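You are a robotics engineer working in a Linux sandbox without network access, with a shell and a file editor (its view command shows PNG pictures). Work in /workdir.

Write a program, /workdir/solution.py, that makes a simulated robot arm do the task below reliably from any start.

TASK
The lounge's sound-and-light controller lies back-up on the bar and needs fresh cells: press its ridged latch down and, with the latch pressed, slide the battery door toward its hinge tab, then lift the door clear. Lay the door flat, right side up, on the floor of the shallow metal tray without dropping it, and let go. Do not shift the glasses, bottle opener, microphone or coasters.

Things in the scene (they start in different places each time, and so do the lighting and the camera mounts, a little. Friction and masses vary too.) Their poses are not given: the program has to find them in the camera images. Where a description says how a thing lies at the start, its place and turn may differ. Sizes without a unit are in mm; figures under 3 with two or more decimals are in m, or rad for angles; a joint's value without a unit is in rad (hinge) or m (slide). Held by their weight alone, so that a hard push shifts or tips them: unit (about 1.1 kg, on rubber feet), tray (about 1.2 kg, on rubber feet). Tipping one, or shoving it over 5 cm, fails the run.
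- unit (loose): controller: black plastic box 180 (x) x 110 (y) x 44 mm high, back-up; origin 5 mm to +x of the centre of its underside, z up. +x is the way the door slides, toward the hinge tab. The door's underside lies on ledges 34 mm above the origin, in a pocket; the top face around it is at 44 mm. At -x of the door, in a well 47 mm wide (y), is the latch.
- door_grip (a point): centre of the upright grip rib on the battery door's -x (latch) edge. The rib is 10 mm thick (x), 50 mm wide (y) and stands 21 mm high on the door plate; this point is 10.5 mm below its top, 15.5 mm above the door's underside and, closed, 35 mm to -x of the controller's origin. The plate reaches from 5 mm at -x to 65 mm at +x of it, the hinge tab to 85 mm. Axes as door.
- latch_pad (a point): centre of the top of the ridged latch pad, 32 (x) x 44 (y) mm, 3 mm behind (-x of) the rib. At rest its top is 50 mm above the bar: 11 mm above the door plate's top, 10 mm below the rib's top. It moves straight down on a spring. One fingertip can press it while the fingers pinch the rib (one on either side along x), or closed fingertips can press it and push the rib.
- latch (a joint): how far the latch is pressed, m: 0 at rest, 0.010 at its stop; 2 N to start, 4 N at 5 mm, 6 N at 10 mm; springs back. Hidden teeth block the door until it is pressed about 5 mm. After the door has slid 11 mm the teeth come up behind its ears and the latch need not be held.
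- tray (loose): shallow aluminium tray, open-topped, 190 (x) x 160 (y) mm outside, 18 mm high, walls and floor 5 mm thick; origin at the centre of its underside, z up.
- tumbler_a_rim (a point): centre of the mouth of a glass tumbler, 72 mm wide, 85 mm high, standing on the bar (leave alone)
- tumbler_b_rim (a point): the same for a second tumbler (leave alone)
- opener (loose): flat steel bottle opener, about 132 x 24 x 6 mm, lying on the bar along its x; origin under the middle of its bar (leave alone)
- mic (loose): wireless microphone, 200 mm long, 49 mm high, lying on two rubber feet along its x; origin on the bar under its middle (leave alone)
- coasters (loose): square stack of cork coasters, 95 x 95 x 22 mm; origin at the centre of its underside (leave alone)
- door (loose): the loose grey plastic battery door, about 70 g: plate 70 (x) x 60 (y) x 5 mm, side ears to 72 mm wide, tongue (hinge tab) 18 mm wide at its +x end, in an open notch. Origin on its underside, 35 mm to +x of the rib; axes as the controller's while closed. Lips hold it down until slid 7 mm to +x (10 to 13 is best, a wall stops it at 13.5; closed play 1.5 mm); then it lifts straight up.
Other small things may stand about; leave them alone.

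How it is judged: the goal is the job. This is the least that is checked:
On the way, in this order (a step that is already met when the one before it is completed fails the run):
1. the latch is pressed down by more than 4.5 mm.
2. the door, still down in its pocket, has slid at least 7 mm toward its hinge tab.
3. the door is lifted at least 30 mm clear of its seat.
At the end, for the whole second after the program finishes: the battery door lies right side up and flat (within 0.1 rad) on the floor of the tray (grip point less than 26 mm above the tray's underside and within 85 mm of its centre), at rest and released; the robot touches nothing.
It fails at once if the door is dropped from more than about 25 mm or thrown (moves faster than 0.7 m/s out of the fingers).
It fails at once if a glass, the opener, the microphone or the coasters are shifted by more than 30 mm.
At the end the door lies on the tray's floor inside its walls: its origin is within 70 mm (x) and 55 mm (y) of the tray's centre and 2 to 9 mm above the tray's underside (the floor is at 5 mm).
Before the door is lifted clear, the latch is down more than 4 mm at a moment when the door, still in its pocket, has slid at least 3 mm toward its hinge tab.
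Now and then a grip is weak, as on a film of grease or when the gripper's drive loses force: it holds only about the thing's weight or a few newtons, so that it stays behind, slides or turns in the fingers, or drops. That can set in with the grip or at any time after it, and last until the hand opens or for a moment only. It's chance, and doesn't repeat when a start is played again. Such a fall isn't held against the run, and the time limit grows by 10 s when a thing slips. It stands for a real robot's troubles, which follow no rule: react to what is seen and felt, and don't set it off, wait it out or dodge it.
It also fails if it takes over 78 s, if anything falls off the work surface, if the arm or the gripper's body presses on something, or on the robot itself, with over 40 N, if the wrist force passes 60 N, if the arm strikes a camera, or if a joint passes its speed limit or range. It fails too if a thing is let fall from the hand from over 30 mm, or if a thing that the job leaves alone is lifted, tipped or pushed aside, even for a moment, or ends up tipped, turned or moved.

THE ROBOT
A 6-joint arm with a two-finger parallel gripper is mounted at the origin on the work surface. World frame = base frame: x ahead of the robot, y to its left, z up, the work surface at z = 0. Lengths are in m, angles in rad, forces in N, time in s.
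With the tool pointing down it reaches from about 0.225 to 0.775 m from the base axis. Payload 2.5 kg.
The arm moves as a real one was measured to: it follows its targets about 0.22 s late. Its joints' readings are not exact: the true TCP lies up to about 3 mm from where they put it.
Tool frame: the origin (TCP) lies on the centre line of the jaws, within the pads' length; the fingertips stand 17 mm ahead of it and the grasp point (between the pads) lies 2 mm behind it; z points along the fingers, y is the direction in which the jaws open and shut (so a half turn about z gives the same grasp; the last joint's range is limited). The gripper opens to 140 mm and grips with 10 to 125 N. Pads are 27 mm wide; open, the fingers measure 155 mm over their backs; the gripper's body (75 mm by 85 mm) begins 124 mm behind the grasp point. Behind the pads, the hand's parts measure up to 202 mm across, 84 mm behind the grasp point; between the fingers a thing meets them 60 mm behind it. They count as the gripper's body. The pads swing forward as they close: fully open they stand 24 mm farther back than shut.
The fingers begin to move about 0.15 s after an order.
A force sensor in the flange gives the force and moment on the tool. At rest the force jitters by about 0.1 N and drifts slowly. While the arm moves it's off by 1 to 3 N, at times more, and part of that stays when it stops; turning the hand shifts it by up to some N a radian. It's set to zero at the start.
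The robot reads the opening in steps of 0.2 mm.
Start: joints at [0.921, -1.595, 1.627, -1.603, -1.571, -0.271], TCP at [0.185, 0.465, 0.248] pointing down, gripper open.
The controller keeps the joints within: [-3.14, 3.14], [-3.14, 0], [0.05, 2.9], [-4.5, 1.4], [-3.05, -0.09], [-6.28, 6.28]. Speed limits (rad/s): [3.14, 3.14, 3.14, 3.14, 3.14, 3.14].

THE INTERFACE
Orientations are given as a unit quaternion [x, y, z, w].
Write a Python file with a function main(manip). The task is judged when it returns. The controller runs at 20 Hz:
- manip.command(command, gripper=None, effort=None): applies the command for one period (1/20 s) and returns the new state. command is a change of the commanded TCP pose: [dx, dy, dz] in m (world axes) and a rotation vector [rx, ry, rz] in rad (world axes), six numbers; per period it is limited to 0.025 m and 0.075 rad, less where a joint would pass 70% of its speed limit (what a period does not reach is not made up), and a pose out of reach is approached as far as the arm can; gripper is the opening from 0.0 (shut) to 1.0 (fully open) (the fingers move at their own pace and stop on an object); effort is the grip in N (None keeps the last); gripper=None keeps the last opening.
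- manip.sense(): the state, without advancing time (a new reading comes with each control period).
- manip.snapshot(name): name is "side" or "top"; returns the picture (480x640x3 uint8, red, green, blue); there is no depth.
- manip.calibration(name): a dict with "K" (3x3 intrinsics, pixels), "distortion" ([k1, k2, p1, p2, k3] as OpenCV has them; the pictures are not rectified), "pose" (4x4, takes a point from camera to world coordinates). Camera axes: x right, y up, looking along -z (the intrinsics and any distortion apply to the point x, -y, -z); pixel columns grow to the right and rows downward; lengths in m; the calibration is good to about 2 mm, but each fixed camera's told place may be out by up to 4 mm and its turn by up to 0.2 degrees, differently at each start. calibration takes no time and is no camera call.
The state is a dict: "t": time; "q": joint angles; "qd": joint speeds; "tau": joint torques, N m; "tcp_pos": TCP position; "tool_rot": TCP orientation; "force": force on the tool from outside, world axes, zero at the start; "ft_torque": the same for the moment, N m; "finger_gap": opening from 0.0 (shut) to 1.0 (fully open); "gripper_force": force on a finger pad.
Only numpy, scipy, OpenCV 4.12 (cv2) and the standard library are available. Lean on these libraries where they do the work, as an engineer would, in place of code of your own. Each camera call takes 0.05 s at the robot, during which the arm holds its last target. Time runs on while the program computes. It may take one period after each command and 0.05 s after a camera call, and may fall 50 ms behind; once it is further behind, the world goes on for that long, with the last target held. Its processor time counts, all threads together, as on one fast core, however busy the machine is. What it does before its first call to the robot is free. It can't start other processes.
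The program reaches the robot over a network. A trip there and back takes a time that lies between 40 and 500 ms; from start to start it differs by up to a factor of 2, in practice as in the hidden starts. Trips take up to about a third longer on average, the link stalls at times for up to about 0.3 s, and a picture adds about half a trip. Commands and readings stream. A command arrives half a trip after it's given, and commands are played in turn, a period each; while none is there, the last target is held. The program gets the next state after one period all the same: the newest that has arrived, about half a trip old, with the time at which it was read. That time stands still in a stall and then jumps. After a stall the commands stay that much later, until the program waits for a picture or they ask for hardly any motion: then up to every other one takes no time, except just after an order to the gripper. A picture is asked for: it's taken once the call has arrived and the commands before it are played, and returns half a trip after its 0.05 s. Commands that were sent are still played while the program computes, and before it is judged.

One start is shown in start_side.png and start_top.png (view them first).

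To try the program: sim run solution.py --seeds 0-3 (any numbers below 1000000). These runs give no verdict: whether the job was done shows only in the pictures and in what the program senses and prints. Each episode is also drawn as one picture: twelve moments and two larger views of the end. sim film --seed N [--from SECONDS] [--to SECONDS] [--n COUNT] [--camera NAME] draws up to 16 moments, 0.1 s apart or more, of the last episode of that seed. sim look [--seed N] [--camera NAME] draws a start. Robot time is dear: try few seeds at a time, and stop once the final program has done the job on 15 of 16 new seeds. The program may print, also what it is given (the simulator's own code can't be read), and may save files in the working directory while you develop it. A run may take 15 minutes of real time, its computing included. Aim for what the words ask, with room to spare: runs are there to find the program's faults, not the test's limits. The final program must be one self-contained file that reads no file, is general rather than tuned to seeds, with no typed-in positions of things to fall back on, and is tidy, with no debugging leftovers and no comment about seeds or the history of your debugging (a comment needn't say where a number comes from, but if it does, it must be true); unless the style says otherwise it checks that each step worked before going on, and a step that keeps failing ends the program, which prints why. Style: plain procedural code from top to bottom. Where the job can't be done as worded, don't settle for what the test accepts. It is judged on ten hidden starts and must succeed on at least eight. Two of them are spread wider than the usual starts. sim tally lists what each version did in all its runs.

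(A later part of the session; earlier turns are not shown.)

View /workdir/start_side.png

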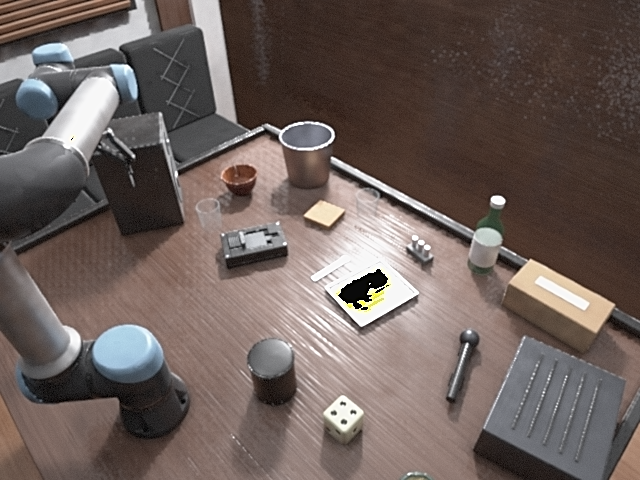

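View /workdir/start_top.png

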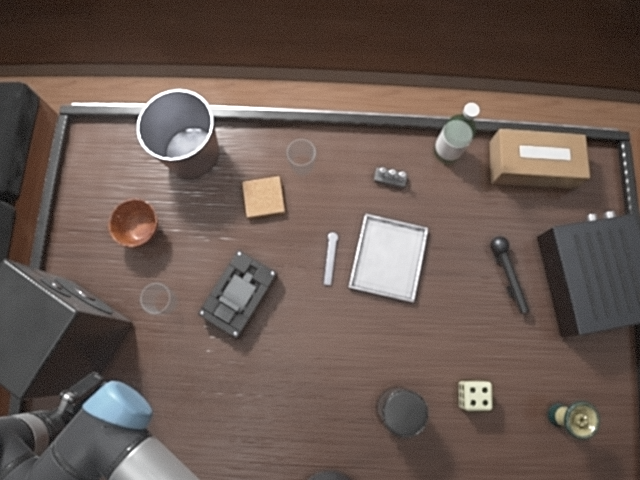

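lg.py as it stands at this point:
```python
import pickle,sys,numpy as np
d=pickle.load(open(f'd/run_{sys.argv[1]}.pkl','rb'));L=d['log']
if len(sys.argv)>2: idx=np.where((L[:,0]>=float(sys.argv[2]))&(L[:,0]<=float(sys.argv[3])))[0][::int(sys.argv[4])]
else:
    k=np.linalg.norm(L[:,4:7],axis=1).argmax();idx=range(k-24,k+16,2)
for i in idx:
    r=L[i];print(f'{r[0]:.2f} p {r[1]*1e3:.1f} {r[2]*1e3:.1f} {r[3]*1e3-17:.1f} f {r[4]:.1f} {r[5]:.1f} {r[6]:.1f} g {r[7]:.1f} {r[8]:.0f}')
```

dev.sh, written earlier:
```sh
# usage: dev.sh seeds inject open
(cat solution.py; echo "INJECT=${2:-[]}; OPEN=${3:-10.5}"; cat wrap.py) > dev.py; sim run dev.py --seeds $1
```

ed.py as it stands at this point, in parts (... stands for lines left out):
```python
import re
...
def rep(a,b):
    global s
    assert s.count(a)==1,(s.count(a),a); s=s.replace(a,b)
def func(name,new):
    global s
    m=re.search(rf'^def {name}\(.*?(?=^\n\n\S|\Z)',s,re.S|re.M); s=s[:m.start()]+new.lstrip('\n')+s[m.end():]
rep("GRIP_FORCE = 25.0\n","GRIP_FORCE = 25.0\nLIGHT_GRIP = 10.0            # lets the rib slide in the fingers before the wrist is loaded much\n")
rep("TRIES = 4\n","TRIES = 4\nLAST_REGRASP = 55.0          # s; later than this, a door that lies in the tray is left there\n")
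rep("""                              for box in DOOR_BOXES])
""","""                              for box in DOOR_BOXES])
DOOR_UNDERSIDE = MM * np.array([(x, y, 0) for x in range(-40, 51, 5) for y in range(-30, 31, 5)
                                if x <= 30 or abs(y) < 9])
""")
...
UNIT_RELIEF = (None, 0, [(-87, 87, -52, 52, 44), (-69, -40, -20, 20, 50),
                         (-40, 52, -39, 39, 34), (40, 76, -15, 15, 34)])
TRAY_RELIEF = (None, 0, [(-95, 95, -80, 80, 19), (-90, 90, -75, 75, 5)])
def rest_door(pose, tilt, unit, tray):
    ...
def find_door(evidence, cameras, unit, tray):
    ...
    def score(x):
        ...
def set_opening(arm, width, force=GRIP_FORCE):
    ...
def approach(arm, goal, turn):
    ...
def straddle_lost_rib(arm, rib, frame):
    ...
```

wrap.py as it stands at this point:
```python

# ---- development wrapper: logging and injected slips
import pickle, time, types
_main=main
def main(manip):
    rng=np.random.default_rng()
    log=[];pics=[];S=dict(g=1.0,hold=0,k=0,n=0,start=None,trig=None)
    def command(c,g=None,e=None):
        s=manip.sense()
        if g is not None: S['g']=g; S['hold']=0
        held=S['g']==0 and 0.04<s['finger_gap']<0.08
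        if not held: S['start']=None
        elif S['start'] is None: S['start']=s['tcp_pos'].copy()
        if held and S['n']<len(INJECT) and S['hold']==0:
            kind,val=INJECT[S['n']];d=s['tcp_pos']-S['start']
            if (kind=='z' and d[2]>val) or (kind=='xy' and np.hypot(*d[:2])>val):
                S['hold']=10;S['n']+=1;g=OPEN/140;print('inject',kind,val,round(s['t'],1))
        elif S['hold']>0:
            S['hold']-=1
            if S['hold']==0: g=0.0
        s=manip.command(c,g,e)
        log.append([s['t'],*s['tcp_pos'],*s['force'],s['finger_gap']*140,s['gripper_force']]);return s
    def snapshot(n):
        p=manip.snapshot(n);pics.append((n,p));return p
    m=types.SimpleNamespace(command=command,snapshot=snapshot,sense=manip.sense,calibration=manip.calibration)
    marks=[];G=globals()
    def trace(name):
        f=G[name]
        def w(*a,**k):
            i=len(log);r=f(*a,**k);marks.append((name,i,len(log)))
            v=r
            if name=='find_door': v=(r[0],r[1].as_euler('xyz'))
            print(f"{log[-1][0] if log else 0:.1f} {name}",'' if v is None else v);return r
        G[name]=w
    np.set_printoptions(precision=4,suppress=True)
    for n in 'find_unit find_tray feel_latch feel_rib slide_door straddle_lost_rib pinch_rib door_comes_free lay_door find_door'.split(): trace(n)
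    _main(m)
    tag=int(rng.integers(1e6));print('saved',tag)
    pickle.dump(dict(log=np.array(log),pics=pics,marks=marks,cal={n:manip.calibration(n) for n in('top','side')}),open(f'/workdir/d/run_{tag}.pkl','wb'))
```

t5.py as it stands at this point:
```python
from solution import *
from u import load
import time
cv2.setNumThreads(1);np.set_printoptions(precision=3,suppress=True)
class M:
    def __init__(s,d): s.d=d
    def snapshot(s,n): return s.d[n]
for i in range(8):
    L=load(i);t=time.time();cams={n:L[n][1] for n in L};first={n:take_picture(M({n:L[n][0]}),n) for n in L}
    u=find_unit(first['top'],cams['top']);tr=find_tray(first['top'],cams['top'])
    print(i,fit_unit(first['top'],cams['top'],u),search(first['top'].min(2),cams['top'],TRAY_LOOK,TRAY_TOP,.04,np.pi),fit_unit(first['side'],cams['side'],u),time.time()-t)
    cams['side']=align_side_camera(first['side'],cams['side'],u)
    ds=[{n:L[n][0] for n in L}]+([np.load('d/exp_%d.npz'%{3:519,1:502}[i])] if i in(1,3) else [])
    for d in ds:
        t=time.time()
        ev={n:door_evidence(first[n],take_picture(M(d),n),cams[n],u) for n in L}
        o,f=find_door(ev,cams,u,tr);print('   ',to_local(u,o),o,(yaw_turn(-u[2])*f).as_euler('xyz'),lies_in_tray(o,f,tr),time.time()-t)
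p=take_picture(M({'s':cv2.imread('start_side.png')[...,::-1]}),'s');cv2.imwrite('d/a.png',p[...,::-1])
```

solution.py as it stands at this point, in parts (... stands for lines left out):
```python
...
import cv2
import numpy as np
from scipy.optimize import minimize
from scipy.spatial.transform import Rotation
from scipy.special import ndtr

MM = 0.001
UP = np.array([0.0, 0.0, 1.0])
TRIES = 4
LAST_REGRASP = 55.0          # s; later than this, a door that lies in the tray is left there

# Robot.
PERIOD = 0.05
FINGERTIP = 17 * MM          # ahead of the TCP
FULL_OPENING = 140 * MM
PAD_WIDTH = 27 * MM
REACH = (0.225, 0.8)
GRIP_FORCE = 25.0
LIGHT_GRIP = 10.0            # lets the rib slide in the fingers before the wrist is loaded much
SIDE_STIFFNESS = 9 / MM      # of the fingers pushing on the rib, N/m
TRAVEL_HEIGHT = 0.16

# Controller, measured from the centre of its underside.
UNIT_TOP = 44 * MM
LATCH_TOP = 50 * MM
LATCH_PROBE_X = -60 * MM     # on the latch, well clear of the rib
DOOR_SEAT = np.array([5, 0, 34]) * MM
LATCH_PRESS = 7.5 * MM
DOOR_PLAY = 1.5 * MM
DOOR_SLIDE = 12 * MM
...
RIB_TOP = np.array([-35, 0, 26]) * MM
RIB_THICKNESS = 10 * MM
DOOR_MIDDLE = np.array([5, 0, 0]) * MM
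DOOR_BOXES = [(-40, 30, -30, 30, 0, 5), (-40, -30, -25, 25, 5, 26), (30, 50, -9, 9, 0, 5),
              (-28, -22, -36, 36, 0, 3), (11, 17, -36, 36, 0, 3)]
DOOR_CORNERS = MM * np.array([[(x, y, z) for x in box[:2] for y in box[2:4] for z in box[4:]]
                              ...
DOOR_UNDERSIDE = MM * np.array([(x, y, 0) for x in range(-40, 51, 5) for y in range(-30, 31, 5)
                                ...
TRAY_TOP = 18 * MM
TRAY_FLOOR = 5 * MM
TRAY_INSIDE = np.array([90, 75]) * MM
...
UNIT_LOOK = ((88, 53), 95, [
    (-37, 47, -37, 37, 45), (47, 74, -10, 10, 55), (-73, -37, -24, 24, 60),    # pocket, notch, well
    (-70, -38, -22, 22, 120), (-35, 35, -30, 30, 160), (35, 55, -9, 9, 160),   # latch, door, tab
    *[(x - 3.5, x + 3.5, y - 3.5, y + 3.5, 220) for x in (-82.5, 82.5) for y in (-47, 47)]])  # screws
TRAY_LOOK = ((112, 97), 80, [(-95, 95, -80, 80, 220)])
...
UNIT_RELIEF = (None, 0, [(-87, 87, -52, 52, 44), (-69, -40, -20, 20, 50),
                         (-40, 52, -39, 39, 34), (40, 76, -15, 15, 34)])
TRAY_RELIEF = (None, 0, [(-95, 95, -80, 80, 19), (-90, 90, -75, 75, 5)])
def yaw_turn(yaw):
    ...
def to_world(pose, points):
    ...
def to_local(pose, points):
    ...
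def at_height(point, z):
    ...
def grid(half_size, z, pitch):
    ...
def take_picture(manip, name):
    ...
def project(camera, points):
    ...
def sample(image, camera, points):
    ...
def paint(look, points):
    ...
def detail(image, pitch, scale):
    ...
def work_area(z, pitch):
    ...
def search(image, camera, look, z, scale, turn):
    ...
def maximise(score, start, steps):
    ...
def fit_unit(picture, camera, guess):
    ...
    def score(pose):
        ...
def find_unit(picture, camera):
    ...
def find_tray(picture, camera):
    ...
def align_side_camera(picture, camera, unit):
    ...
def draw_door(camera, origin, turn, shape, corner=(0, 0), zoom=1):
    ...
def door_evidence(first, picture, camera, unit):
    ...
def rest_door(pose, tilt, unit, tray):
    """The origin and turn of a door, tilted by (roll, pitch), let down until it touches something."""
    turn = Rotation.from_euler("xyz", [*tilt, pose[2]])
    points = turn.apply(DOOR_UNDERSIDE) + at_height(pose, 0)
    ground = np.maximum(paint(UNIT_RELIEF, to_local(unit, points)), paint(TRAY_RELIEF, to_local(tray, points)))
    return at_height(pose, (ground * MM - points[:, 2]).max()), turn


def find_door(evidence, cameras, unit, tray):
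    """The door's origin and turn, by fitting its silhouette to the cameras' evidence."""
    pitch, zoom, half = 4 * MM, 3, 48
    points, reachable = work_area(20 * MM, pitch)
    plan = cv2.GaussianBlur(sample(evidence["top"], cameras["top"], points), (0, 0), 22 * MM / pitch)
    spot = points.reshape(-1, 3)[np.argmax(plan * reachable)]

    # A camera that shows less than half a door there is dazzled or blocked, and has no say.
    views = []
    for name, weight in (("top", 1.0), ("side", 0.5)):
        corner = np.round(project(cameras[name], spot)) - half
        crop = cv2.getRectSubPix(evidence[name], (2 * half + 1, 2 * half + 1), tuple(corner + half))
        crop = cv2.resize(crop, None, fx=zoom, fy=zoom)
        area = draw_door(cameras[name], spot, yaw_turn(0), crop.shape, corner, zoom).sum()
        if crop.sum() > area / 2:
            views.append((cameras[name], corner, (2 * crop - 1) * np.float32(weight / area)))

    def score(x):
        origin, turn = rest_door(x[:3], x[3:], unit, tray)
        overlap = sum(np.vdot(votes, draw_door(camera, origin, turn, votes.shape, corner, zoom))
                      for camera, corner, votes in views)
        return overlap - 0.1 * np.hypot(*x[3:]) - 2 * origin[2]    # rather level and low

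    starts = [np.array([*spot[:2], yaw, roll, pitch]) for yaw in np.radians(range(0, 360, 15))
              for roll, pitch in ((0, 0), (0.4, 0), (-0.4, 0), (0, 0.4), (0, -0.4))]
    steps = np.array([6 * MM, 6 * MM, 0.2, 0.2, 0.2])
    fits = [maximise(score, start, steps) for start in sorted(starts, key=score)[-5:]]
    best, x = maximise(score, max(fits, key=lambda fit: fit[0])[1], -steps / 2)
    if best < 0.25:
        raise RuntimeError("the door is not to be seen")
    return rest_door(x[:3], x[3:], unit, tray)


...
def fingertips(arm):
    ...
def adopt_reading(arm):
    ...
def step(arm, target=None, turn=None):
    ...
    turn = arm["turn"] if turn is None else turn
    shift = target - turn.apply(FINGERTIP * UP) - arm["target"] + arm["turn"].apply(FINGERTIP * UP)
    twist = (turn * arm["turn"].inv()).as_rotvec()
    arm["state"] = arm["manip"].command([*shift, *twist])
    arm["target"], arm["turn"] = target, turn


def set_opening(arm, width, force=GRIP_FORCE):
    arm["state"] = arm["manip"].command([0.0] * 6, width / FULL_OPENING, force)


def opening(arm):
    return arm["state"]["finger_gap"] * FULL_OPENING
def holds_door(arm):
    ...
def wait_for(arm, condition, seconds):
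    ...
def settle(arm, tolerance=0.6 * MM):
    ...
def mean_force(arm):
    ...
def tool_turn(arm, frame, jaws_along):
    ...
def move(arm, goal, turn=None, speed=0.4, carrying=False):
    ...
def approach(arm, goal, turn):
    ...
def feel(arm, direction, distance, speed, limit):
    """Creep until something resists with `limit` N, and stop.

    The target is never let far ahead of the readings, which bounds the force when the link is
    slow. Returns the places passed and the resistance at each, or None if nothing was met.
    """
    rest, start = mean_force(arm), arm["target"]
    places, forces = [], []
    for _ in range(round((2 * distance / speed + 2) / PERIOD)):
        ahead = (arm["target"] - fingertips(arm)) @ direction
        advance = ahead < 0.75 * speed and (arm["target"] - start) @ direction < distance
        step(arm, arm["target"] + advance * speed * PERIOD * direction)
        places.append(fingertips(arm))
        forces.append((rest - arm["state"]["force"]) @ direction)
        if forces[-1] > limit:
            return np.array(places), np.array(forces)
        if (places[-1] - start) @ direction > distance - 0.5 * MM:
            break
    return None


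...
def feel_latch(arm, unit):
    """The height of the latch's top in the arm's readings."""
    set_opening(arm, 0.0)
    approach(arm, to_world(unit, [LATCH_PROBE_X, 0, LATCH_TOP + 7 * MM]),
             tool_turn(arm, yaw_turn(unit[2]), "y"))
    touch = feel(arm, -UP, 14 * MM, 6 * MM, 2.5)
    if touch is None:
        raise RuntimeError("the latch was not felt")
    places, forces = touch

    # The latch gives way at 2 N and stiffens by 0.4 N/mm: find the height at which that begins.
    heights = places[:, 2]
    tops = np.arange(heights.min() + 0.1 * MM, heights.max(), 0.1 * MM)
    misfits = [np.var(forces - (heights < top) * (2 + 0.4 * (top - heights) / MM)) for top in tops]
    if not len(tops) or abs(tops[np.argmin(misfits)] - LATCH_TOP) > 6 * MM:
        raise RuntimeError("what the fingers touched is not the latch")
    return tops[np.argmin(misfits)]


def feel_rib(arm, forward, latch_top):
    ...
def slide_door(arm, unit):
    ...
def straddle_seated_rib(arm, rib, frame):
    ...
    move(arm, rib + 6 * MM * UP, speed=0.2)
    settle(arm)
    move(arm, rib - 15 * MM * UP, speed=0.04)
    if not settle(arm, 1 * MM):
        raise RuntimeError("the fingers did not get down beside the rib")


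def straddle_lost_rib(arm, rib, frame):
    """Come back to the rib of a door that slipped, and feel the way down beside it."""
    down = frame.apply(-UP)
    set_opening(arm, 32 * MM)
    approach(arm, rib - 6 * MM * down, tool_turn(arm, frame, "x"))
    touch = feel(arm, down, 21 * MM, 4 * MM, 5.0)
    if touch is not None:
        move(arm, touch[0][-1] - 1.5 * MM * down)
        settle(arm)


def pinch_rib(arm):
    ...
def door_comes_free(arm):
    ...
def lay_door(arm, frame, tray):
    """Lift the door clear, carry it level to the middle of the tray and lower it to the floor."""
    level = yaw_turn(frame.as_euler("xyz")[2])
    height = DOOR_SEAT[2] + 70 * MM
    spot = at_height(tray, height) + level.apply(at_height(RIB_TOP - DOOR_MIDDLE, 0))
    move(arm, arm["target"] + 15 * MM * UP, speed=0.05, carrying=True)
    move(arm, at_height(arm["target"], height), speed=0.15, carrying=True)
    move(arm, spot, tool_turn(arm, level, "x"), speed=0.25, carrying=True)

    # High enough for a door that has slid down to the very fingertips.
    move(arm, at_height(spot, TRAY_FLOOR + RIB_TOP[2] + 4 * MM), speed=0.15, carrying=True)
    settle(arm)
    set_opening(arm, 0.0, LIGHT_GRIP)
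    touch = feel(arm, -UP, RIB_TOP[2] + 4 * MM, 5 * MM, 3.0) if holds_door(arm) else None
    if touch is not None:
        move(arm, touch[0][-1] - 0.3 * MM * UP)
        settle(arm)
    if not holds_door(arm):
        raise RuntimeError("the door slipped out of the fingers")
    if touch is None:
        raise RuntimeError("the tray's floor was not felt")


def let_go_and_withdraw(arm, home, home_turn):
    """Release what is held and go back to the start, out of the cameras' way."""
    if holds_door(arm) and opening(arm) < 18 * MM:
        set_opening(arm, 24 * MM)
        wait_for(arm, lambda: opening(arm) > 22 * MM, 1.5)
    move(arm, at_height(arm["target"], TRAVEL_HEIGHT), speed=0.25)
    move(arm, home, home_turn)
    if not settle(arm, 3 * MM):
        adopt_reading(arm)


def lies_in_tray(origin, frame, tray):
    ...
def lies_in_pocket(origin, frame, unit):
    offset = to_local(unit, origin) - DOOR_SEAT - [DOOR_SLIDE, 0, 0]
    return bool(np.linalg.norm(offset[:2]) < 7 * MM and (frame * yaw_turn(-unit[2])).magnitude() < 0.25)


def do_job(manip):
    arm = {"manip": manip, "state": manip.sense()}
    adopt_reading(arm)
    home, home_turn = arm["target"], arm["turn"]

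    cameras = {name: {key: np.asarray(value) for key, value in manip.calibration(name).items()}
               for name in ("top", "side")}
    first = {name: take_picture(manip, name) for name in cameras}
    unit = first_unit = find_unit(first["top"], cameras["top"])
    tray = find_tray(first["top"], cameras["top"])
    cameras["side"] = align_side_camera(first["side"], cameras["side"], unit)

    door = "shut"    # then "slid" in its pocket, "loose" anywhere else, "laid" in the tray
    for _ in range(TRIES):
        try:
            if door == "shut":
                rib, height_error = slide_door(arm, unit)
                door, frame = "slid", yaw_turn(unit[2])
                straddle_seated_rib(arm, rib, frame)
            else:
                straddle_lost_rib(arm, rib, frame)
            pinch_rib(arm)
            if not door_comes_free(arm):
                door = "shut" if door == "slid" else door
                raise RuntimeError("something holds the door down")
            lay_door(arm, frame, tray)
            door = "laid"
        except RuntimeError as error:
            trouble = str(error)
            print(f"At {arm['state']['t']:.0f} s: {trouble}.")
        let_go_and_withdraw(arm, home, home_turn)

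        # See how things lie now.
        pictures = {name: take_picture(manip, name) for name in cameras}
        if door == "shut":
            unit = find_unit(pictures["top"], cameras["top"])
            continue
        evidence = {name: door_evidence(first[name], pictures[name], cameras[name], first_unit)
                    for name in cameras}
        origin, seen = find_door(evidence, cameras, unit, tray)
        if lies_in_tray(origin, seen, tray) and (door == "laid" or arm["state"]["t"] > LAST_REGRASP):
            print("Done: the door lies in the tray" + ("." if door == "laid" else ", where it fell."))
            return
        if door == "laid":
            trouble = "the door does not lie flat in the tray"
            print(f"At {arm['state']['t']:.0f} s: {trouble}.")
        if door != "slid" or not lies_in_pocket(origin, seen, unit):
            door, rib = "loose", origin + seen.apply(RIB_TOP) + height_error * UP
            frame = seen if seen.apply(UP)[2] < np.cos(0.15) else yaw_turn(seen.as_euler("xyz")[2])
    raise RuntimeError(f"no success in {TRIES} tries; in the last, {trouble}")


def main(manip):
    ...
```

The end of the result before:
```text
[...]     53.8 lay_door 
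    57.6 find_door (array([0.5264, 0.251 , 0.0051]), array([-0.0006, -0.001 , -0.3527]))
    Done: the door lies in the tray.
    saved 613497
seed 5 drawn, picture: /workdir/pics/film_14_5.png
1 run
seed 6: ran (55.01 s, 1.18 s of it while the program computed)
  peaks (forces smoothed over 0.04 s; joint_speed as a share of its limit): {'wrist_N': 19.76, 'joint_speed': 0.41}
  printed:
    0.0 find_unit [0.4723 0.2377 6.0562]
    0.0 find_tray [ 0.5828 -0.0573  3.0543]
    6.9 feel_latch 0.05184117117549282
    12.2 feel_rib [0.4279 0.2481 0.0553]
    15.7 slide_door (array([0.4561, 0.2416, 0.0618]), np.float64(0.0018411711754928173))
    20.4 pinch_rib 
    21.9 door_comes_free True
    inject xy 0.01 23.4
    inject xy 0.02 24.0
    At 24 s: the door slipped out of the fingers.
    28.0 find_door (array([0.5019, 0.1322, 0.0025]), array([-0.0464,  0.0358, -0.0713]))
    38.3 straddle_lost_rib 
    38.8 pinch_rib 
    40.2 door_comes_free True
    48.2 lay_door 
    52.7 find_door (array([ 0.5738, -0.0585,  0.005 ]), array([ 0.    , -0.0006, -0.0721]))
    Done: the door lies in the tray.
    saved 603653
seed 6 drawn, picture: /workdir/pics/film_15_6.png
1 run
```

```bash
cd /workdir; python3 ev.py 613497 603653; python3 lg.py 613497 36 45 4; python3 lg.py 613497 50 55 3
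```

View /workdir/d/a.png

```text
613497 2 [ 0.443 -0.248  0.043] [ 0.284  0.019 -0.349] unit [0.003 0.009 0.043] False
613497 4 [0.526 0.251 0.005] [-0.001 -0.001 -0.353] unit [-0.108  0.502  0.005] True
603653 2 [0.502 0.132 0.002] [-0.046  0.036 -0.071] unit [ 0.053 -0.096  0.002] False
603653 4 [ 0.574 -0.058  0.005] [ 0.    -0.001 -0.072] unit [ 0.165 -0.266  0.005] True
36.03 p 406.7 -249.3 75.9 f -0.2 -2.2 0.8 g 31.9 0
36.23 p 406.7 -249.3 75.5 f 0.2 -2.2 0.7 g 31.9 0
36.43 p 406.7 -249.3 75.4 f -0.1 -2.0 1.1 g 31.9 0
36.62 p 406.7 -249.3 75.4 f -0.1 -1.7 0.9 g 31.9 0
36.83 p 406.7 -249.3 75.2 f -0.2 -2.0 0.9 g 31.9 0
37.03 p 406.7 -249.1 74.6 f -0.6 -2.3 1.0 g 31.9 0
37.19 p 406.8 -248.9 74.0 f -0.4 -2.3 0.7 g 31.9 0
37.43 p 406.9 -248.7 73.1 f -0.9 -2.6 1.0 g 31.9 0
37.62 p 406.9 -248.6 72.6 f -0.4 -2.8 0.8 g 31.9 0
37.82 p 406.9 -248.4 72.2 f -0.3 -2.7 1.0 g 31.9 0
38.03 p 407.0 -248.2 71.5 f -0.4 -2.4 0.8 g 31.9 0
38.23 p 407.0 -248.0 70.7 f -0.5 -2.7 1.0 g 31.9 0
38.43 p 407.1 -247.8 70.0 f -0.1 -2.6 0.7 g 31.9 0
38.63 p 407.2 -247.6 69.2 f -0.7 -2.7 0.5 g 31.9 0
38.83 p 407.2 -247.4 68.5 f -0.7 -3.0 0.5 g 31.9 0
39.02 p 407.3 -247.2 67.7 f -0.7 -2.8 0.7 g 31.9 0
39.23 p 407.4 -246.9 66.9 f -0.5 -2.8 1.0 g 31.9 0
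39.42 p 407.4 -246.7 66.2 f -0.6 -2.6 1.0 g 31.9 0
39.62 p 407.5 -246.5 65.4 f -0.5 -2.5 0.6 g 31.9 0
39.83 p 407.6 -246.3 64.6 f -0.6 -2.6 1.0 g 31.9 0
40.03 p 407.6 -246.1 63.8 f -0.7 -2.5 1.0 g 31.9 0
40.23 p 407.7 -245.9 63.1 f -0.6 -2.5 1.2 g 31.9 0
40.43 p 407.7 -245.6 62.3 f -0.6 -2.9 1.3 g 31.9 0
40.63 p 407.8 -245.4 61.5 f -0.3 -2.6 1.0 g 31.9 0
40.83 p 407.9 -245.2 60.7 f -0.6 -2.6 1.3 g 31.9 0
41.02 p 407.9 -245.0 60.0 f -0.6 -2.9 1.5 g 31.9 0
41.22 p 408.0 -244.8 59.3 f -0.3 -2.3 1.3 g 31.9 0
41.42 p 408.1 -244.6 58.5 f -0.2 -2.3 1.4 g 31.9 0
41.63 p 408.1 -244.4 57.7 f -0.1 -2.2 0.8 g 31.9 0
41.83 p 408.2 -244.1 56.9 f -0.3 -2.6 1.2 g 31.9 0
42.03 p 408.3 -243.9 56.1 f -0.4 -2.3 1.2 g 31.9 0
42.23 p 408.3 -243.7 55.5 f -0.7 -2.5 1.0 g 31.9 0
42.43 p 408.3 -243.7 55.3 f -0.6 -2.8 0.6 g 31.9 0
42.63 p 408.3 -243.7 55.2 f -0.7 -2.6 0.9 g 27.9 0
42.82 p 408.8 -243.7 55.4 f 3.6 -2.0 1.2 g 8.1 23
43.02 p 408.8 -243.7 55.4 f 3.6 -2.2 1.3 g 8.1 23
43.23 p 408.8 -243.7 55.4 f 3.6 -2.3 1.2 g 8.1 23
43.43 p 408.8 -243.7 55.6 f 3.9 -2.3 -0.1 g 8.1 23
43.62 p 408.7 -243.6 57.1 f 2.9 -2.5 -1.0 g 8.1 23
43.83 p 408.6 -243.6 59.2 f 1.9 -1.9 -1.0 g 8.1 23
44.03 p 408.5 -243.5 60.0 f 1.5 -2.0 -0.8 g 8.1 23
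44.23 p 408.5 -243.5 60.2 f 2.0 -2.4 -1.2 g 8.1 23
44.43 p 408.5 -243.5 60.2 f 2.0 -2.3 -1.1 g 8.1 23
44.63 p 408.5 -243.5 60.5 f 1.7 -1.8 -1.3 g 8.1 23
44.83 p 408.4 -243.4 64.8 f 0.7 -1.3 -0.9 g 7.9 23
50.02 p 495.3 272.7 35.9 f 0.9 0.5 9.5 g 7.9 25
50.17 p 495.3 272.7 35.9 f 0.9 0.5 9.5 g 7.9 25
50.33 p 495.3 272.7 35.9 f 0.6 0.4 9.5 g 7.9 25
50.48 p 495.3 272.7 35.9 f 0.8 0.7 9.6 g 7.9 25
50.63 p 495.3 272.7 35.9 f 0.8 0.6 9.5 g 7.9 25
50.77 p 495.3 272.7 35.9 f 0.9 0.4 9.8 g 7.9 25
50.92 p 495.3 272.7 35.9 f 0.6 0.4 9.6 g 7.9 25
51.08 p 495.3 272.7 35.9 f 1.0 0.6 9.5 g 7.9 25
51.23 p 495.3 272.7 35.9 f 0.9 0.6 9.6 g 7.9 25
51.37 p 495.3 272.7 35.9 f 0.7 0.3 9.4 g 7.9 25
51.53 p 495.3 272.7 35.9 f 0.7 0.5 9.6 g 7.9 25
51.68 p 495.3 272.7 35.9 f 0.7 0.6 9.6 g 7.9 25
51.83 p 495.4 272.7 35.7 f 0.6 0.7 9.8 g 7.9 25
51.98 p 495.4 272.7 35.1 f 0.9 1.0 10.3 g 7.9 25
52.12 p 495.4 272.7 34.5 f 0.8 1.1 10.6 g 7.9 25
52.28 p 495.5 272.7 33.8 f 1.2 0.8 10.6 g 7.9 25
52.42 p 495.5 272.7 33.1 f 1.7 0.7 11.5 g 7.9 25
52.58 p 495.6 272.8 32.4 f 2.0 0.5 10.7 g 7.9 25
52.73 p 495.6 272.7 31.6 f 1.8 1.0 11.4 g 7.9 26
52.86 p 495.6 272.8 31.0 f 1.8 1.1 12.1 g 7.9 26
53.03 p 495.7 272.8 30.2 f 2.0 1.4 12.8 g 7.9 26
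53.18 p 495.9 272.9 29.7 f 2.6 1.5 16.4 g 7.9 26
53.33 p 496.2 272.9 29.5 f 2.5 0.4 19.7 g 7.9 27
53.48 p 496.4 272.9 29.4 f 1.6 0.3 19.4 g 7.9 27
53.62 p 496.3 272.8 29.9 f 1.6 0.3 8.2 g 7.9 26
53.78 p 496.1 272.8 30.2 f 1.1 -0.7 5.5 g 7.9 25
53.93 p 496.1 272.8 30.3 f 0.5 -0.6 5.0 g 7.9 25
54.06 p 496.1 272.8 30.3 f 0.7 -0.6 4.7 g 7.9 25
54.23 p 496.1 272.8 30.3 f 0.6 -0.9 4.9 g 7.9 25
54.37 p 495.8 272.8 30.0 f -0.1 -0.3 1.4 g 23.7 0
54.52 p 495.8 272.8 29.9 f -0.0 -0.3 1.4 g 24.0 0
54.67 p 495.7 272.8 29.9 f 0.0 -0.3 1.4 g 24.0 0
54.83 p 495.7 272.8 30.6 f 0.1 -0.1 0.2 g 24.0 0
54.84 p 495.7 272.8 30.8 f -0.0 0.1 0.3 g 24.0 0
```

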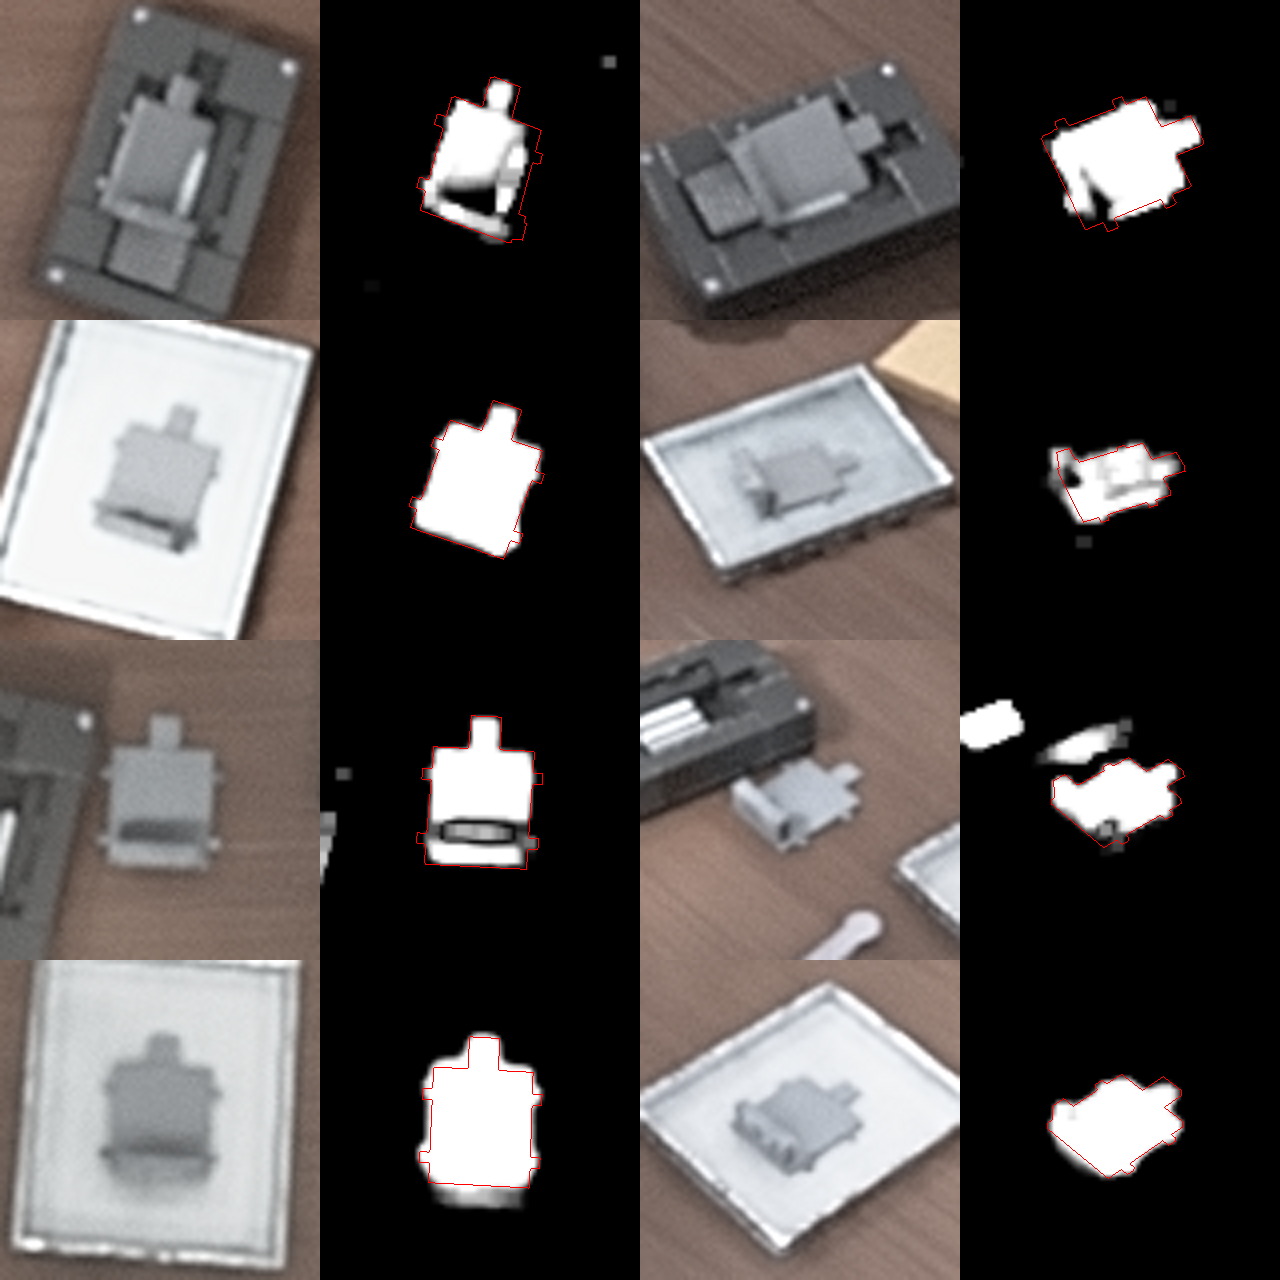

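```bash
cd /workdir; cat > ed2.py <<'E'
exec(open('ed.py').read().split('rep("GRIP_FORCE')[0])
rep("LIGHT_GRIP = 10.0            # lets the rib slide in the fingers before the wrist is loaded much\n","")
rep("    set_opening(arm, 0.0, LIGHT_GRIP)\n","")
rep("GRIP_FORCE = 25.0","GRIP_FORCE = 20.0")
func('set_opening','''
def set_opening(arm, width):
    arm["state"] = arm["manip"].command([0.0] * 6, width / FULL_OPENING, GRIP_FORCE)
''')
rep("ahead < 0.75 * speed","ahead < 0.7 * speed")
func('straddle_lost_rib','''
def straddle_lost_rib(arm, rib, frame, doubt):
    """Come back to a door that slipped, and feel the way down beside its rib.

    `doubt` is how far the rib's height may be out.
    """
    down = frame.apply(-UP)
    set_opening(arm, 32 * MM)
    approach(arm, rib - (3 * MM + doubt) * down, tool_turn(arm, frame, "x"))
    touch = feel(arm, down, 18 * MM + 2 * doubt, 3.5 * MM, 5.0)
    if touch is not None:
        move(arm, touch[0][-1] - 1.5 * MM * down)
        settle(arm)
''')
rep("straddle_lost_rib(arm, rib, frame)\n","straddle_lost_rib(arm, rib, frame, doubt)\n")
rep("""                door, frame = "slid", yaw_turn(unit[2])
""","""                door, frame, doubt = "slid", yaw_turn(unit[2]), 0.0
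""")
rep("""            frame = seen if seen.apply(UP)[2] < np.cos(0.15) else yaw_turn(seen.as_euler("xyz")[2])
""","""            tilted = seen.apply(UP)[2] < np.cos(0.15)
            frame = seen if tilted else yaw_turn(seen.as_euler("xyz")[2])
            doubt = 6 * MM if tilted or origin[2] > TRAY_TOP else 2 * MM
""")
rep("""    return rest_door(x[:3], x[3:], unit, tray)
""","""
    # The pocket gives poor evidence, so a door that never left it has the benefit of the doubt.
    seated = np.array([*to_world(unit, DOOR_SEAT + [DOOR_SLIDE, 0, 0])[:2], unit[2], 0, 0])
    if score(seated) > max(0.2, best - 0.15):
        x = seated
    elif best < 0.25:
        raise RuntimeError("the door is not to be seen")
    return rest_door(x[:3], x[3:], unit, tray)
""")
rep("""    if best < 0.25:
        raise RuntimeError("the door is not to be seen")
""","")
rep("np.linalg.norm(offset[:2]) < 7 * MM and (frame * yaw_turn(-unit[2])).magnitude() < 0.25","np.linalg.norm(offset) < 4 * MM and (frame * yaw_turn(-unit[2])).magnitude() < 0.15")
open('solution.py','w').write(s)
E
python3 ed2.py; sed -i "s/S\['hold'\]=10;/S['hold']=HOLD;/" wrap.py; sed -i 's/OPEN=${3:-10.5}/OPEN=${3:-10.5}; HOLD=${4:-10}/' dev.sh
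bash dev.sh 0-1 "[('z',0.001),('xy',0.05)]" 11 40
```

```text
seed 0: ran (86.18 s, 1.55 s of it while the program computed)
  peaks (forces smoothed over 0.04 s; joint_speed as a share of its limit): {'wrist_N': 8.62, 'joint_speed': 0.43}
  printed:
    0.0 find_unit [0.5192 0.1705 5.407 ]
    0.0 find_tray [ 0.5985 -0.1768  0.1745]
    7.6 feel_latch 0.05169150068197558
    13.0 feel_rib [0.4898 0.2061 0.0552]
    16.8 slide_door (array([0.5083, 0.1838, 0.0617]), np.float64(0.0016915006819755787))
    21.8 pinch_rib 
    inject z 0.001 22.7
    23.3 door_comes_free True
    At 25 s: the door slipped out of the fingers.
    29.4 find_door (array([0.5301, 0.1575, 0.034 ]), array([ 0.    ,  0.    , -0.8762]))
    40.2 straddle_lost_rib 
    40.8 pinch_rib 
    42.3 door_comes_free True
    inject xy 0.05 44.4
    At 47 s: the door slipped out of the fingers.
    51.5 find_door (array([ 0.5929, -0.0423,  0.0055]), array([-0.1574,  0.0254, -0.886 ]))
    66.4 straddle_lost_rib 
    67.0 pinch_rib 
    68.5 door_comes_free True
    78.0 lay_door 
    83.4 find_door (array([ 0.5915, -0.174 ,  0.0051]), array([-0.0013,  0.0007, -0.8931]))
    Done: the door lies in the tray.
    saved 856724
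seed 1: stopped at 78.00 s: out of time (78.0 s, 1.3 s of it while the program computed)
  peaks (forces smoothed over 0.04 s; joint_speed as a share of its limit): {'wrist_N': 21.3, 'joint_speed': 0.5}
  printed:
    0.0 find_unit [ 0.5022 -0.2733  0.8172]
    0.0 find_tray [0.6223 0.2223 3.0543]
    8.0 feel_latch 0.05186344431542221
    12.7 feel_rib [ 0.4693 -0.3084  0.0554]
    16.3 slide_door (array([ 0.4892, -0.2872,  0.0619]), np.float64(0.001863444315422208))
    20.9 pinch_rib 
    inject z 0.001 21.7
    22.3 door_comes_free True
    At 24 s: the door slipped out of the fingers.
    28.6 find_door (array([ 0.5138, -0.2609,  0.034 ]), array([0.    , 0.    , 0.8172]))
    40.5 straddle_lost_rib 
    41.0 pinch_rib 
    42.4 door_comes_free True
    inject xy 0.05 44.4
    At 47 s: the door slipped out of the fingers.
    50.8 find_door (array([ 0.5505, -0.1194,  0.0019]), array([0.0286, 0.0332, 0.956 ]))
    63.6 straddle_lost_rib 
    64.1 pinch_rib 
    65.6 door_comes_free True
    75.1 lay_door 
seed 0 drawn, picture: /workdir/pics/film_17_0.png
seed 1 drawn, picture: /workdir/pics/film_17_1.png
2 run
```

```bash
cd /workdir; python3 ev.py 856724; python3 lg.py 856724 20.5 25 5;  python3 lg.py 856724 40 47 6; python3 lg.py 856724 65 80 6
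```

View /workdir/d/a.png

```text
856724 2 [0.53  0.157 0.034] [ 0.     0.    -0.876] unit [ 0.017 -0.     0.034] False
856724 4 [ 0.593 -0.042  0.005] [-0.157  0.025 -0.886] unit [ 0.211 -0.08   0.005] False
856724 6 [ 0.591 -0.174  0.005] [-0.001  0.001 -0.893] unit [ 0.311 -0.165  0.005] True
20.57 p 508.4 183.8 61.2 f 4.2 -1.7 0.1 g 20.0 0
20.82 p 508.4 183.8 52.7 f 3.6 -1.9 0.3 g 20.0 0
21.07 p 508.3 183.8 47.6 f 4.2 -1.8 -0.0 g 20.0 0
21.32 p 508.3 183.8 46.8 f 3.8 -1.4 -0.0 g 20.0 0
21.56 p 508.3 183.8 46.7 f 3.9 -1.5 0.5 g 20.0 0
21.82 p 508.4 183.8 46.8 f 4.1 -1.6 1.9 g 8.7 22
22.07 p 508.4 183.8 46.8 f 4.2 -1.6 2.0 g 8.7 22
22.30 p 508.4 183.8 46.8 f 3.9 -1.5 1.8 g 8.7 22
22.56 p 508.2 183.8 47.0 f 4.2 -1.8 -0.7 g 8.7 22
22.82 p 508.3 183.8 49.5 f 4.4 -1.0 -1.3 g 8.7 22
23.07 p 508.3 183.8 51.3 f 4.2 -2.3 -0.7 g 8.7 22
23.31 p 508.3 183.8 51.6 f 3.9 -1.6 -0.2 g 11.0 0
23.57 p 508.3 183.8 51.7 f 3.8 -1.8 -0.1 g 11.0 0
23.81 p 508.3 183.8 52.3 f 4.1 -1.7 -0.6 g 11.0 0
24.04 p 508.3 183.8 58.8 f 4.1 -1.6 -1.0 g 11.0 0
24.32 p 508.3 183.8 68.3 f 4.0 -2.2 0.3 g 11.0 0
24.55 p 508.3 183.8 76.8 f 4.0 -1.3 -1.2 g 11.0 0
24.82 p 508.6 183.7 96.9 f 4.1 -1.6 -0.8 g 11.0 0
40.04 p 508.4 183.8 47.5 f 2.8 -1.4 3.6 g 31.9 2
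40.33 p 508.4 183.8 46.9 f 2.9 -1.7 3.5 g 31.9 2
40.62 p 508.4 183.8 46.9 f 2.7 -1.4 3.6 g 31.9 2
40.92 p 508.4 183.8 46.8 f 3.4 -0.9 2.4 g 8.7 23
41.24 p 508.4 183.8 46.8 f 3.3 -0.8 2.4 g 8.7 23
41.52 p 508.4 183.8 46.9 f 3.9 -1.0 -0.7 g 8.7 22
41.84 p 508.3 183.8 49.5 f 3.7 -1.8 -1.3 g 8.7 22
42.14 p 508.3 183.8 51.4 f 4.1 -1.8 -1.6 g 8.7 22
42.43 p 508.3 183.8 51.6 f 4.3 -2.0 -1.5 g 8.7 22
42.73 p 508.3 183.8 51.6 f 4.1 -1.8 -1.4 g 8.7 22
43.03 p 508.3 183.8 57.4 f 3.9 -1.5 -0.8 g 8.7 22
43.33 p 508.2 183.8 67.7 f 4.1 -1.5 -1.5 g 8.7 22
43.65 p 508.6 183.7 96.1 f 4.0 -1.5 -0.6 g 8.7 22
43.88 p 509.4 178.4 102.8 f 4.4 -1.6 -1.1 g 8.7 22
44.24 p 516.4 143.0 103.9 f 4.6 -1.4 -0.9 g 8.7 22
44.53 p 525.4 98.9 103.9 f 4.3 -0.4 -0.4 g 8.7 22
44.84 p 539.1 30.5 103.9 f 3.7 -0.7 -1.8 g 8.7 22
45.13 p 552.5 -37.3 104.1 f 3.2 -2.2 1.0 g 11.0 0
45.43 p 563.8 -96.5 104.1 f 3.9 -2.6 -0.7 g 11.0 0
45.72 p 570.5 -132.6 104.0 f 4.1 -1.1 -0.0 g 11.0 0
46.04 p 572.8 -145.1 99.3 f 4.5 -2.1 0.4 g 11.0 0
46.34 p 573.1 -146.1 68.4 f 3.6 -1.6 -1.1 g 11.0 0
46.64 p 572.8 -146.0 40.1 f 4.2 -1.7 -0.0 g 11.0 0
46.93 p 572.9 -146.0 35.4 f 4.4 -1.5 0.4 g 0.0 0
65.03 p 574.4 -13.1 17.6 f 3.8 -2.0 -1.1 g 31.9 0
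65.32 p 574.3 -13.1 16.6 f 4.2 -1.8 -1.1 g 31.9 0
65.57 p 574.2 -13.2 15.7 f 3.8 -1.8 -0.9 g 31.9 0
65.92 p 574.0 -13.3 14.5 f 4.1 -2.3 -1.2 g 31.9 0
66.21 p 573.9 -13.4 13.7 f 3.9 -2.5 -1.4 g 31.9 0
66.50 p 573.8 -13.4 12.9 f 4.4 -2.3 -1.1 g 31.9 0
66.83 p 573.8 -13.4 12.7 f 4.2 -2.3 -1.0 g 31.9 0
67.12 p 573.8 -13.5 12.7 f 4.3 -1.9 -0.6 g 8.8 24
67.40 p 573.8 -13.4 12.7 f 4.3 -2.1 -0.9 g 8.8 24
67.71 p 573.7 -13.4 12.8 f 4.3 -2.0 -2.1 g 8.8 24
68.01 p 573.7 -13.4 15.4 f 3.6 -2.1 -2.2 g 8.8 24
68.32 p 573.7 -13.4 17.4 f 3.8 -2.2 -2.4 g 8.8 24
68.60 p 573.7 -13.4 17.6 f 4.0 -2.1 -2.5 g 8.8 24
68.90 p 573.7 -13.4 17.6 f 3.7 -2.0 -2.8 g 8.8 24
69.21 p 573.7 -13.4 23.4 f 4.1 -2.5 -2.9 g 8.8 24
69.50 p 573.7 -13.4 32.5 f 4.0 -1.7 -3.6 g 8.8 24
69.82 p 573.8 -13.5 59.3 f 4.4 -1.8 -3.1 g 8.8 24
70.12 p 574.1 -13.5 94.1 f 4.3 -1.6 -2.3 g 8.8 24
70.42 p 573.9 -28.6 103.0 f 3.9 0.5 -2.1 g 8.8 24
70.72 p 574.0 -88.3 103.7 f 3.8 -0.9 -2.4 g 8.8 23
71.02 p 573.4 -135.9 103.7 f 4.2 -2.3 -1.6 g 8.8 23
71.33 p 573.4 -145.2 88.4 f 4.3 -1.4 0.1 g 8.8 23
71.60 p 573.3 -145.8 55.1 f 3.8 -1.9 -0.4 g 8.8 23
71.91 p 573.1 -145.7 36.8 f 4.3 -2.2 -0.4 g 8.8 23
72.22 p 573.1 -145.7 35.0 f 4.6 -2.1 -0.6 g 8.8 23
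72.51 p 573.1 -145.7 34.9 f 4.2 -2.0 -0.5 g 8.8 23
72.82 p 573.1 -145.7 34.9 f 4.3 -2.1 -0.5 g 8.8 23
73.12 p 573.1 -145.7 33.9 f 4.2 -1.8 -0.7 g 8.8 23
73.42 p 573.1 -145.7 32.4 f 3.8 -2.1 -0.7 g 8.8 23
73.71 p 573.1 -145.7 31.0 f 4.2 -2.2 -0.2 g 8.8 23
74.02 p 573.1 -145.7 29.4 f 3.9 -1.8 -0.7 g 8.8 23
74.32 p 573.1 -145.7 27.9 f 4.0 -2.0 -0.8 g 8.8 23
74.62 p 573.1 -145.7 26.4 f 3.9 -1.8 -0.1 g 8.8 23
74.92 p 573.1 -145.7 25.3 f 3.8 -1.6 -0.5 g 8.8 23
75.22 p 573.1 -145.7 23.9 f 4.1 -1.6 -1.1 g 8.8 23
75.53 p 573.1 -145.7 22.4 f 3.9 -1.4 -1.0 g 8.8 23
75.81 p 573.1 -145.7 21.0 f 4.3 -1.9 -0.3 g 8.8 23
76.12 p 573.1 -145.7 19.4 f 3.8 -1.7 -0.3 g 8.8 23
76.42 p 573.1 -145.7 17.9 f 4.2 -1.4 -0.3 g 8.8 23
76.72 p 573.2 -145.8 16.4 f 3.6 -1.7 -0.1 g 8.8 23
77.02 p 573.2 -145.8 15.0 f 3.5 -1.7 -0.4 g 8.8 23
77.30 p 573.3 -145.8 13.8 f 3.2 -0.8 3.1 g 8.8 24
77.62 p 573.3 -145.8 12.2 f 3.2 -1.2 2.5 g 8.8 24
77.92 p 573.1 -145.7 13.6 f 4.2 -2.0 -1.1 g 8.8 23
78.22 p 573.1 -145.7 14.2 f 4.1 -1.5 -0.7 g 8.8 23
78.52 p 573.1 -145.7 14.2 f 3.9 -1.8 -0.3 g 11.2 0
78.82 p 573.2 -145.8 14.3 f 3.8 -1.9 -0.1 g 24.0 0
78.88 p 573.2 -145.8 14.3 f 4.1 -1.8 -0.1 g 24.0 0
79.42 p 573.1 -145.7 22.8 f 4.4 -1.8 -1.0 g 24.0 0
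79.71 p 573.5 -145.9 59.8 f 4.0 -1.9 -1.6 g 24.0 0
```

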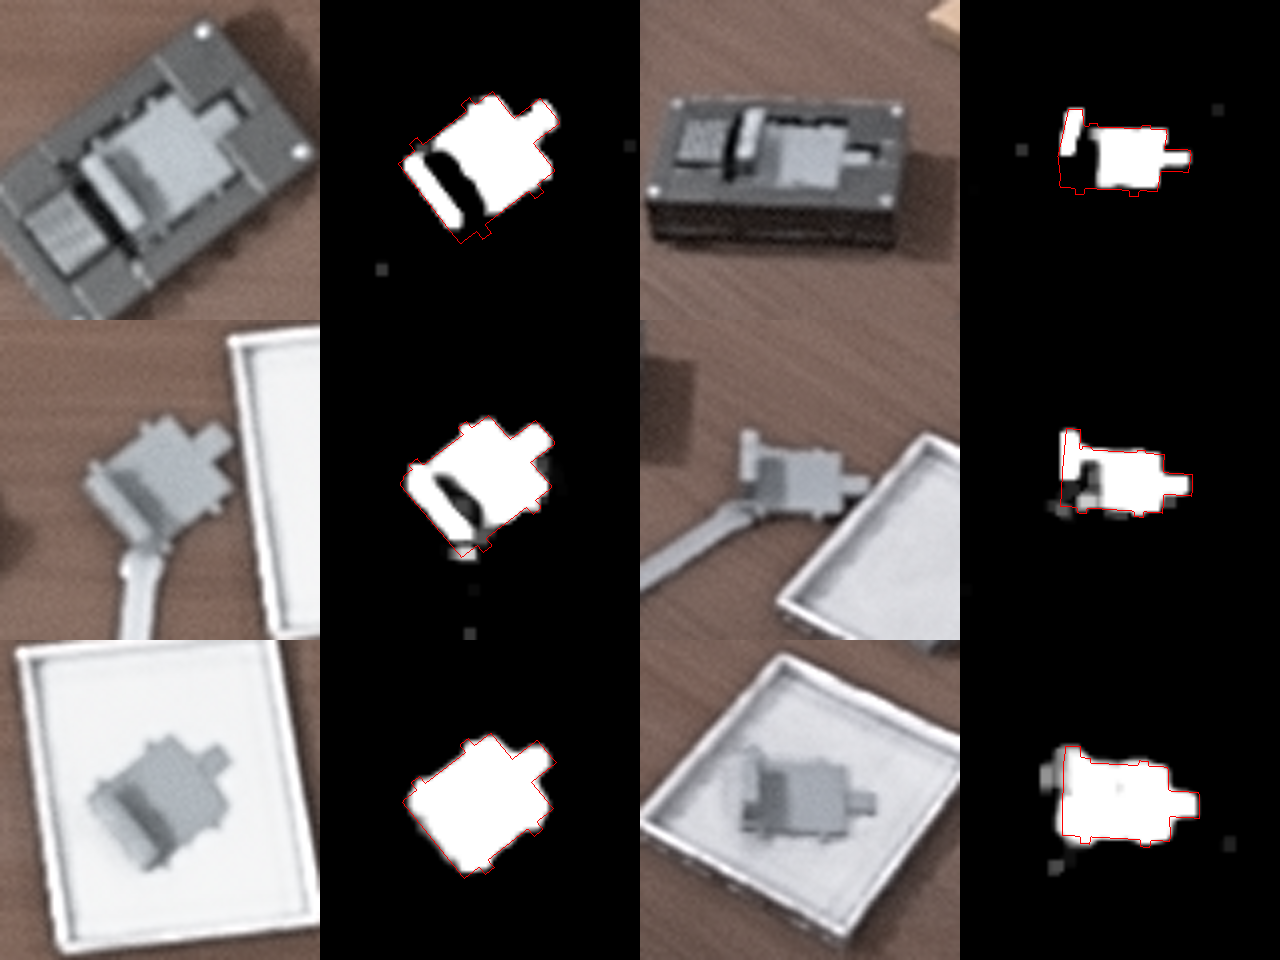

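```bash
cd /workdir; cat > ed3.py <<'E'
exec(open('ed.py').read().split('rep("GRIP_FORCE')[0])
rep("""width / FULL_OPENING, GRIP_FORCE)
""","""width / FULL_OPENING, GRIP_FORCE)
    arm["closing"] = width == 0
""")
rep("""    if holds_door(arm) and opening(arm) < 18 * MM:
        set_opening(arm, 24 * MM)
        wait_for(arm, lambda: opening(arm) > 22 * MM, 1.5)
""","""    if arm["closing"]:
        width = opening(arm) + 15 * MM
        set_opening(arm, width)
        if not wait_for(arm, lambda: opening(arm) > width - 10 * MM, 3.0):
            raise RuntimeError("the fingers do not open")
""")
rep('''arm = {"manip": manip, "state": manip.sense()}''','''arm = {"manip": manip, "state": manip.sense(), "closing": False}''')
rep('''def find_door(evidence, cameras, unit, tray):''','''def find_door(evidence, cameras, unit, tray, only_at_tray):''')
rep('''    plan = cv2.GaussianBlur(sample(evidence''','''    if only_at_tray:
        reachable &= np.linalg.norm(points[..., :2] - tray[:2], axis=-1) < np.linalg.norm(TRAY_INSIDE)
    plan = cv2.GaussianBlur(sample(evidence''')
rep("LAST_REGRASP = 55.0          # s; later than this, a door that lies in the tray is left there","LAST_REGRASP = 55.0          # s; later than this there is no time to lay the door a second time")
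rep('''        origin, seen = find_door(evidence, cameras, unit, tray)
        if lies_in_tray(origin, seen, tray) and (door == "laid" or arm["state"]["t"] > LAST_REGRASP):
''','''        origin, seen = find_door(evidence, cameras, unit, tray, only_at_tray=door == "laid")
        late = arm["state"]["t"] > LAST_REGRASP
        if lies_in_tray(origin, seen, tray) and (door == "laid" or late):
''')
rep('''            trouble = "the door does not lie flat in the tray"
            print(f"At {arm['state']['t']:.0f} s: {trouble}.")
''','''            trouble = "the door does not seem to lie flat in the tray"
            if late:
                raise RuntimeError(trouble)
            print(f"At {arm['state']['t']:.0f} s: {trouble}.")
        if seen.apply(UP)[2] < np.cos(0.8):
            raise RuntimeError("the door leans too steeply to be picked up")
''')
open('solution.py','w').write(s)
E
python3 ed3.py; sed -i 's/find_door(ev,cams,u,tr)/find_door(ev,cams,u,tr,False)/' ev.py t5.py
(cat solution.py; cat <<'E'
INJECT=[];OPEN=11;HOLD=10
_sd=slide_door;_n=[0]
def slide_door(arm,unit):
    global DOOR_SLIDE
    DOOR_SLIDE=(3.5 if _n[0]==0 else 12)*MM;_n[0]+=1
    r=_sd(arm,unit);DOOR_SLIDE=12*MM;return r
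E
cat wrap.py) > dev.py; sim run dev.py --seeds 7
```

```text
seed 7: ran (71.91 s, 1.35 s of it while the program computed)
  peaks (forces smoothed over 0.04 s; joint_speed as a share of its limit): {'wrist_N': 35.29, 'joint_speed': 0.56}
  printed:
    0.0 find_unit [ 0.4311 -0.2517  5.7909]
    0.0 find_tray [0.4854 0.2054 0.1745]
    8.4 feel_latch 0.05164453367211244
    13.9 feel_rib [ 0.3908 -0.2302  0.0551]
    17.1 slide_door (array([ 0.4089, -0.2398,  0.0616]), np.float64(0.0016445336721124387))
    21.7 pinch_rib 
    24.2 door_comes_free False
    At 24 s: something holds the door down.
    29.2 find_unit [ 0.4331 -0.2528  5.789 ]
    37.4 feel_latch 0.049522516281020335
    44.9 feel_rib [ 0.4018 -0.2361  0.053 ]
    48.6 slide_door (array([ 0.4273, -0.2498,  0.0595]), np.float64(-0.00047748371897966824))
    53.3 pinch_rib 
    54.7 door_comes_free True
    65.9 lay_door 
    69.5 find_door (array([0.4752, 0.2065, 0.0052]), array([-0.0017,  0.0039, -0.4834]))
    Done: the door lies in the tray.
    saved 521509
seed 7 drawn, picture: /workdir/pics/film_18_7.png
1 run
```

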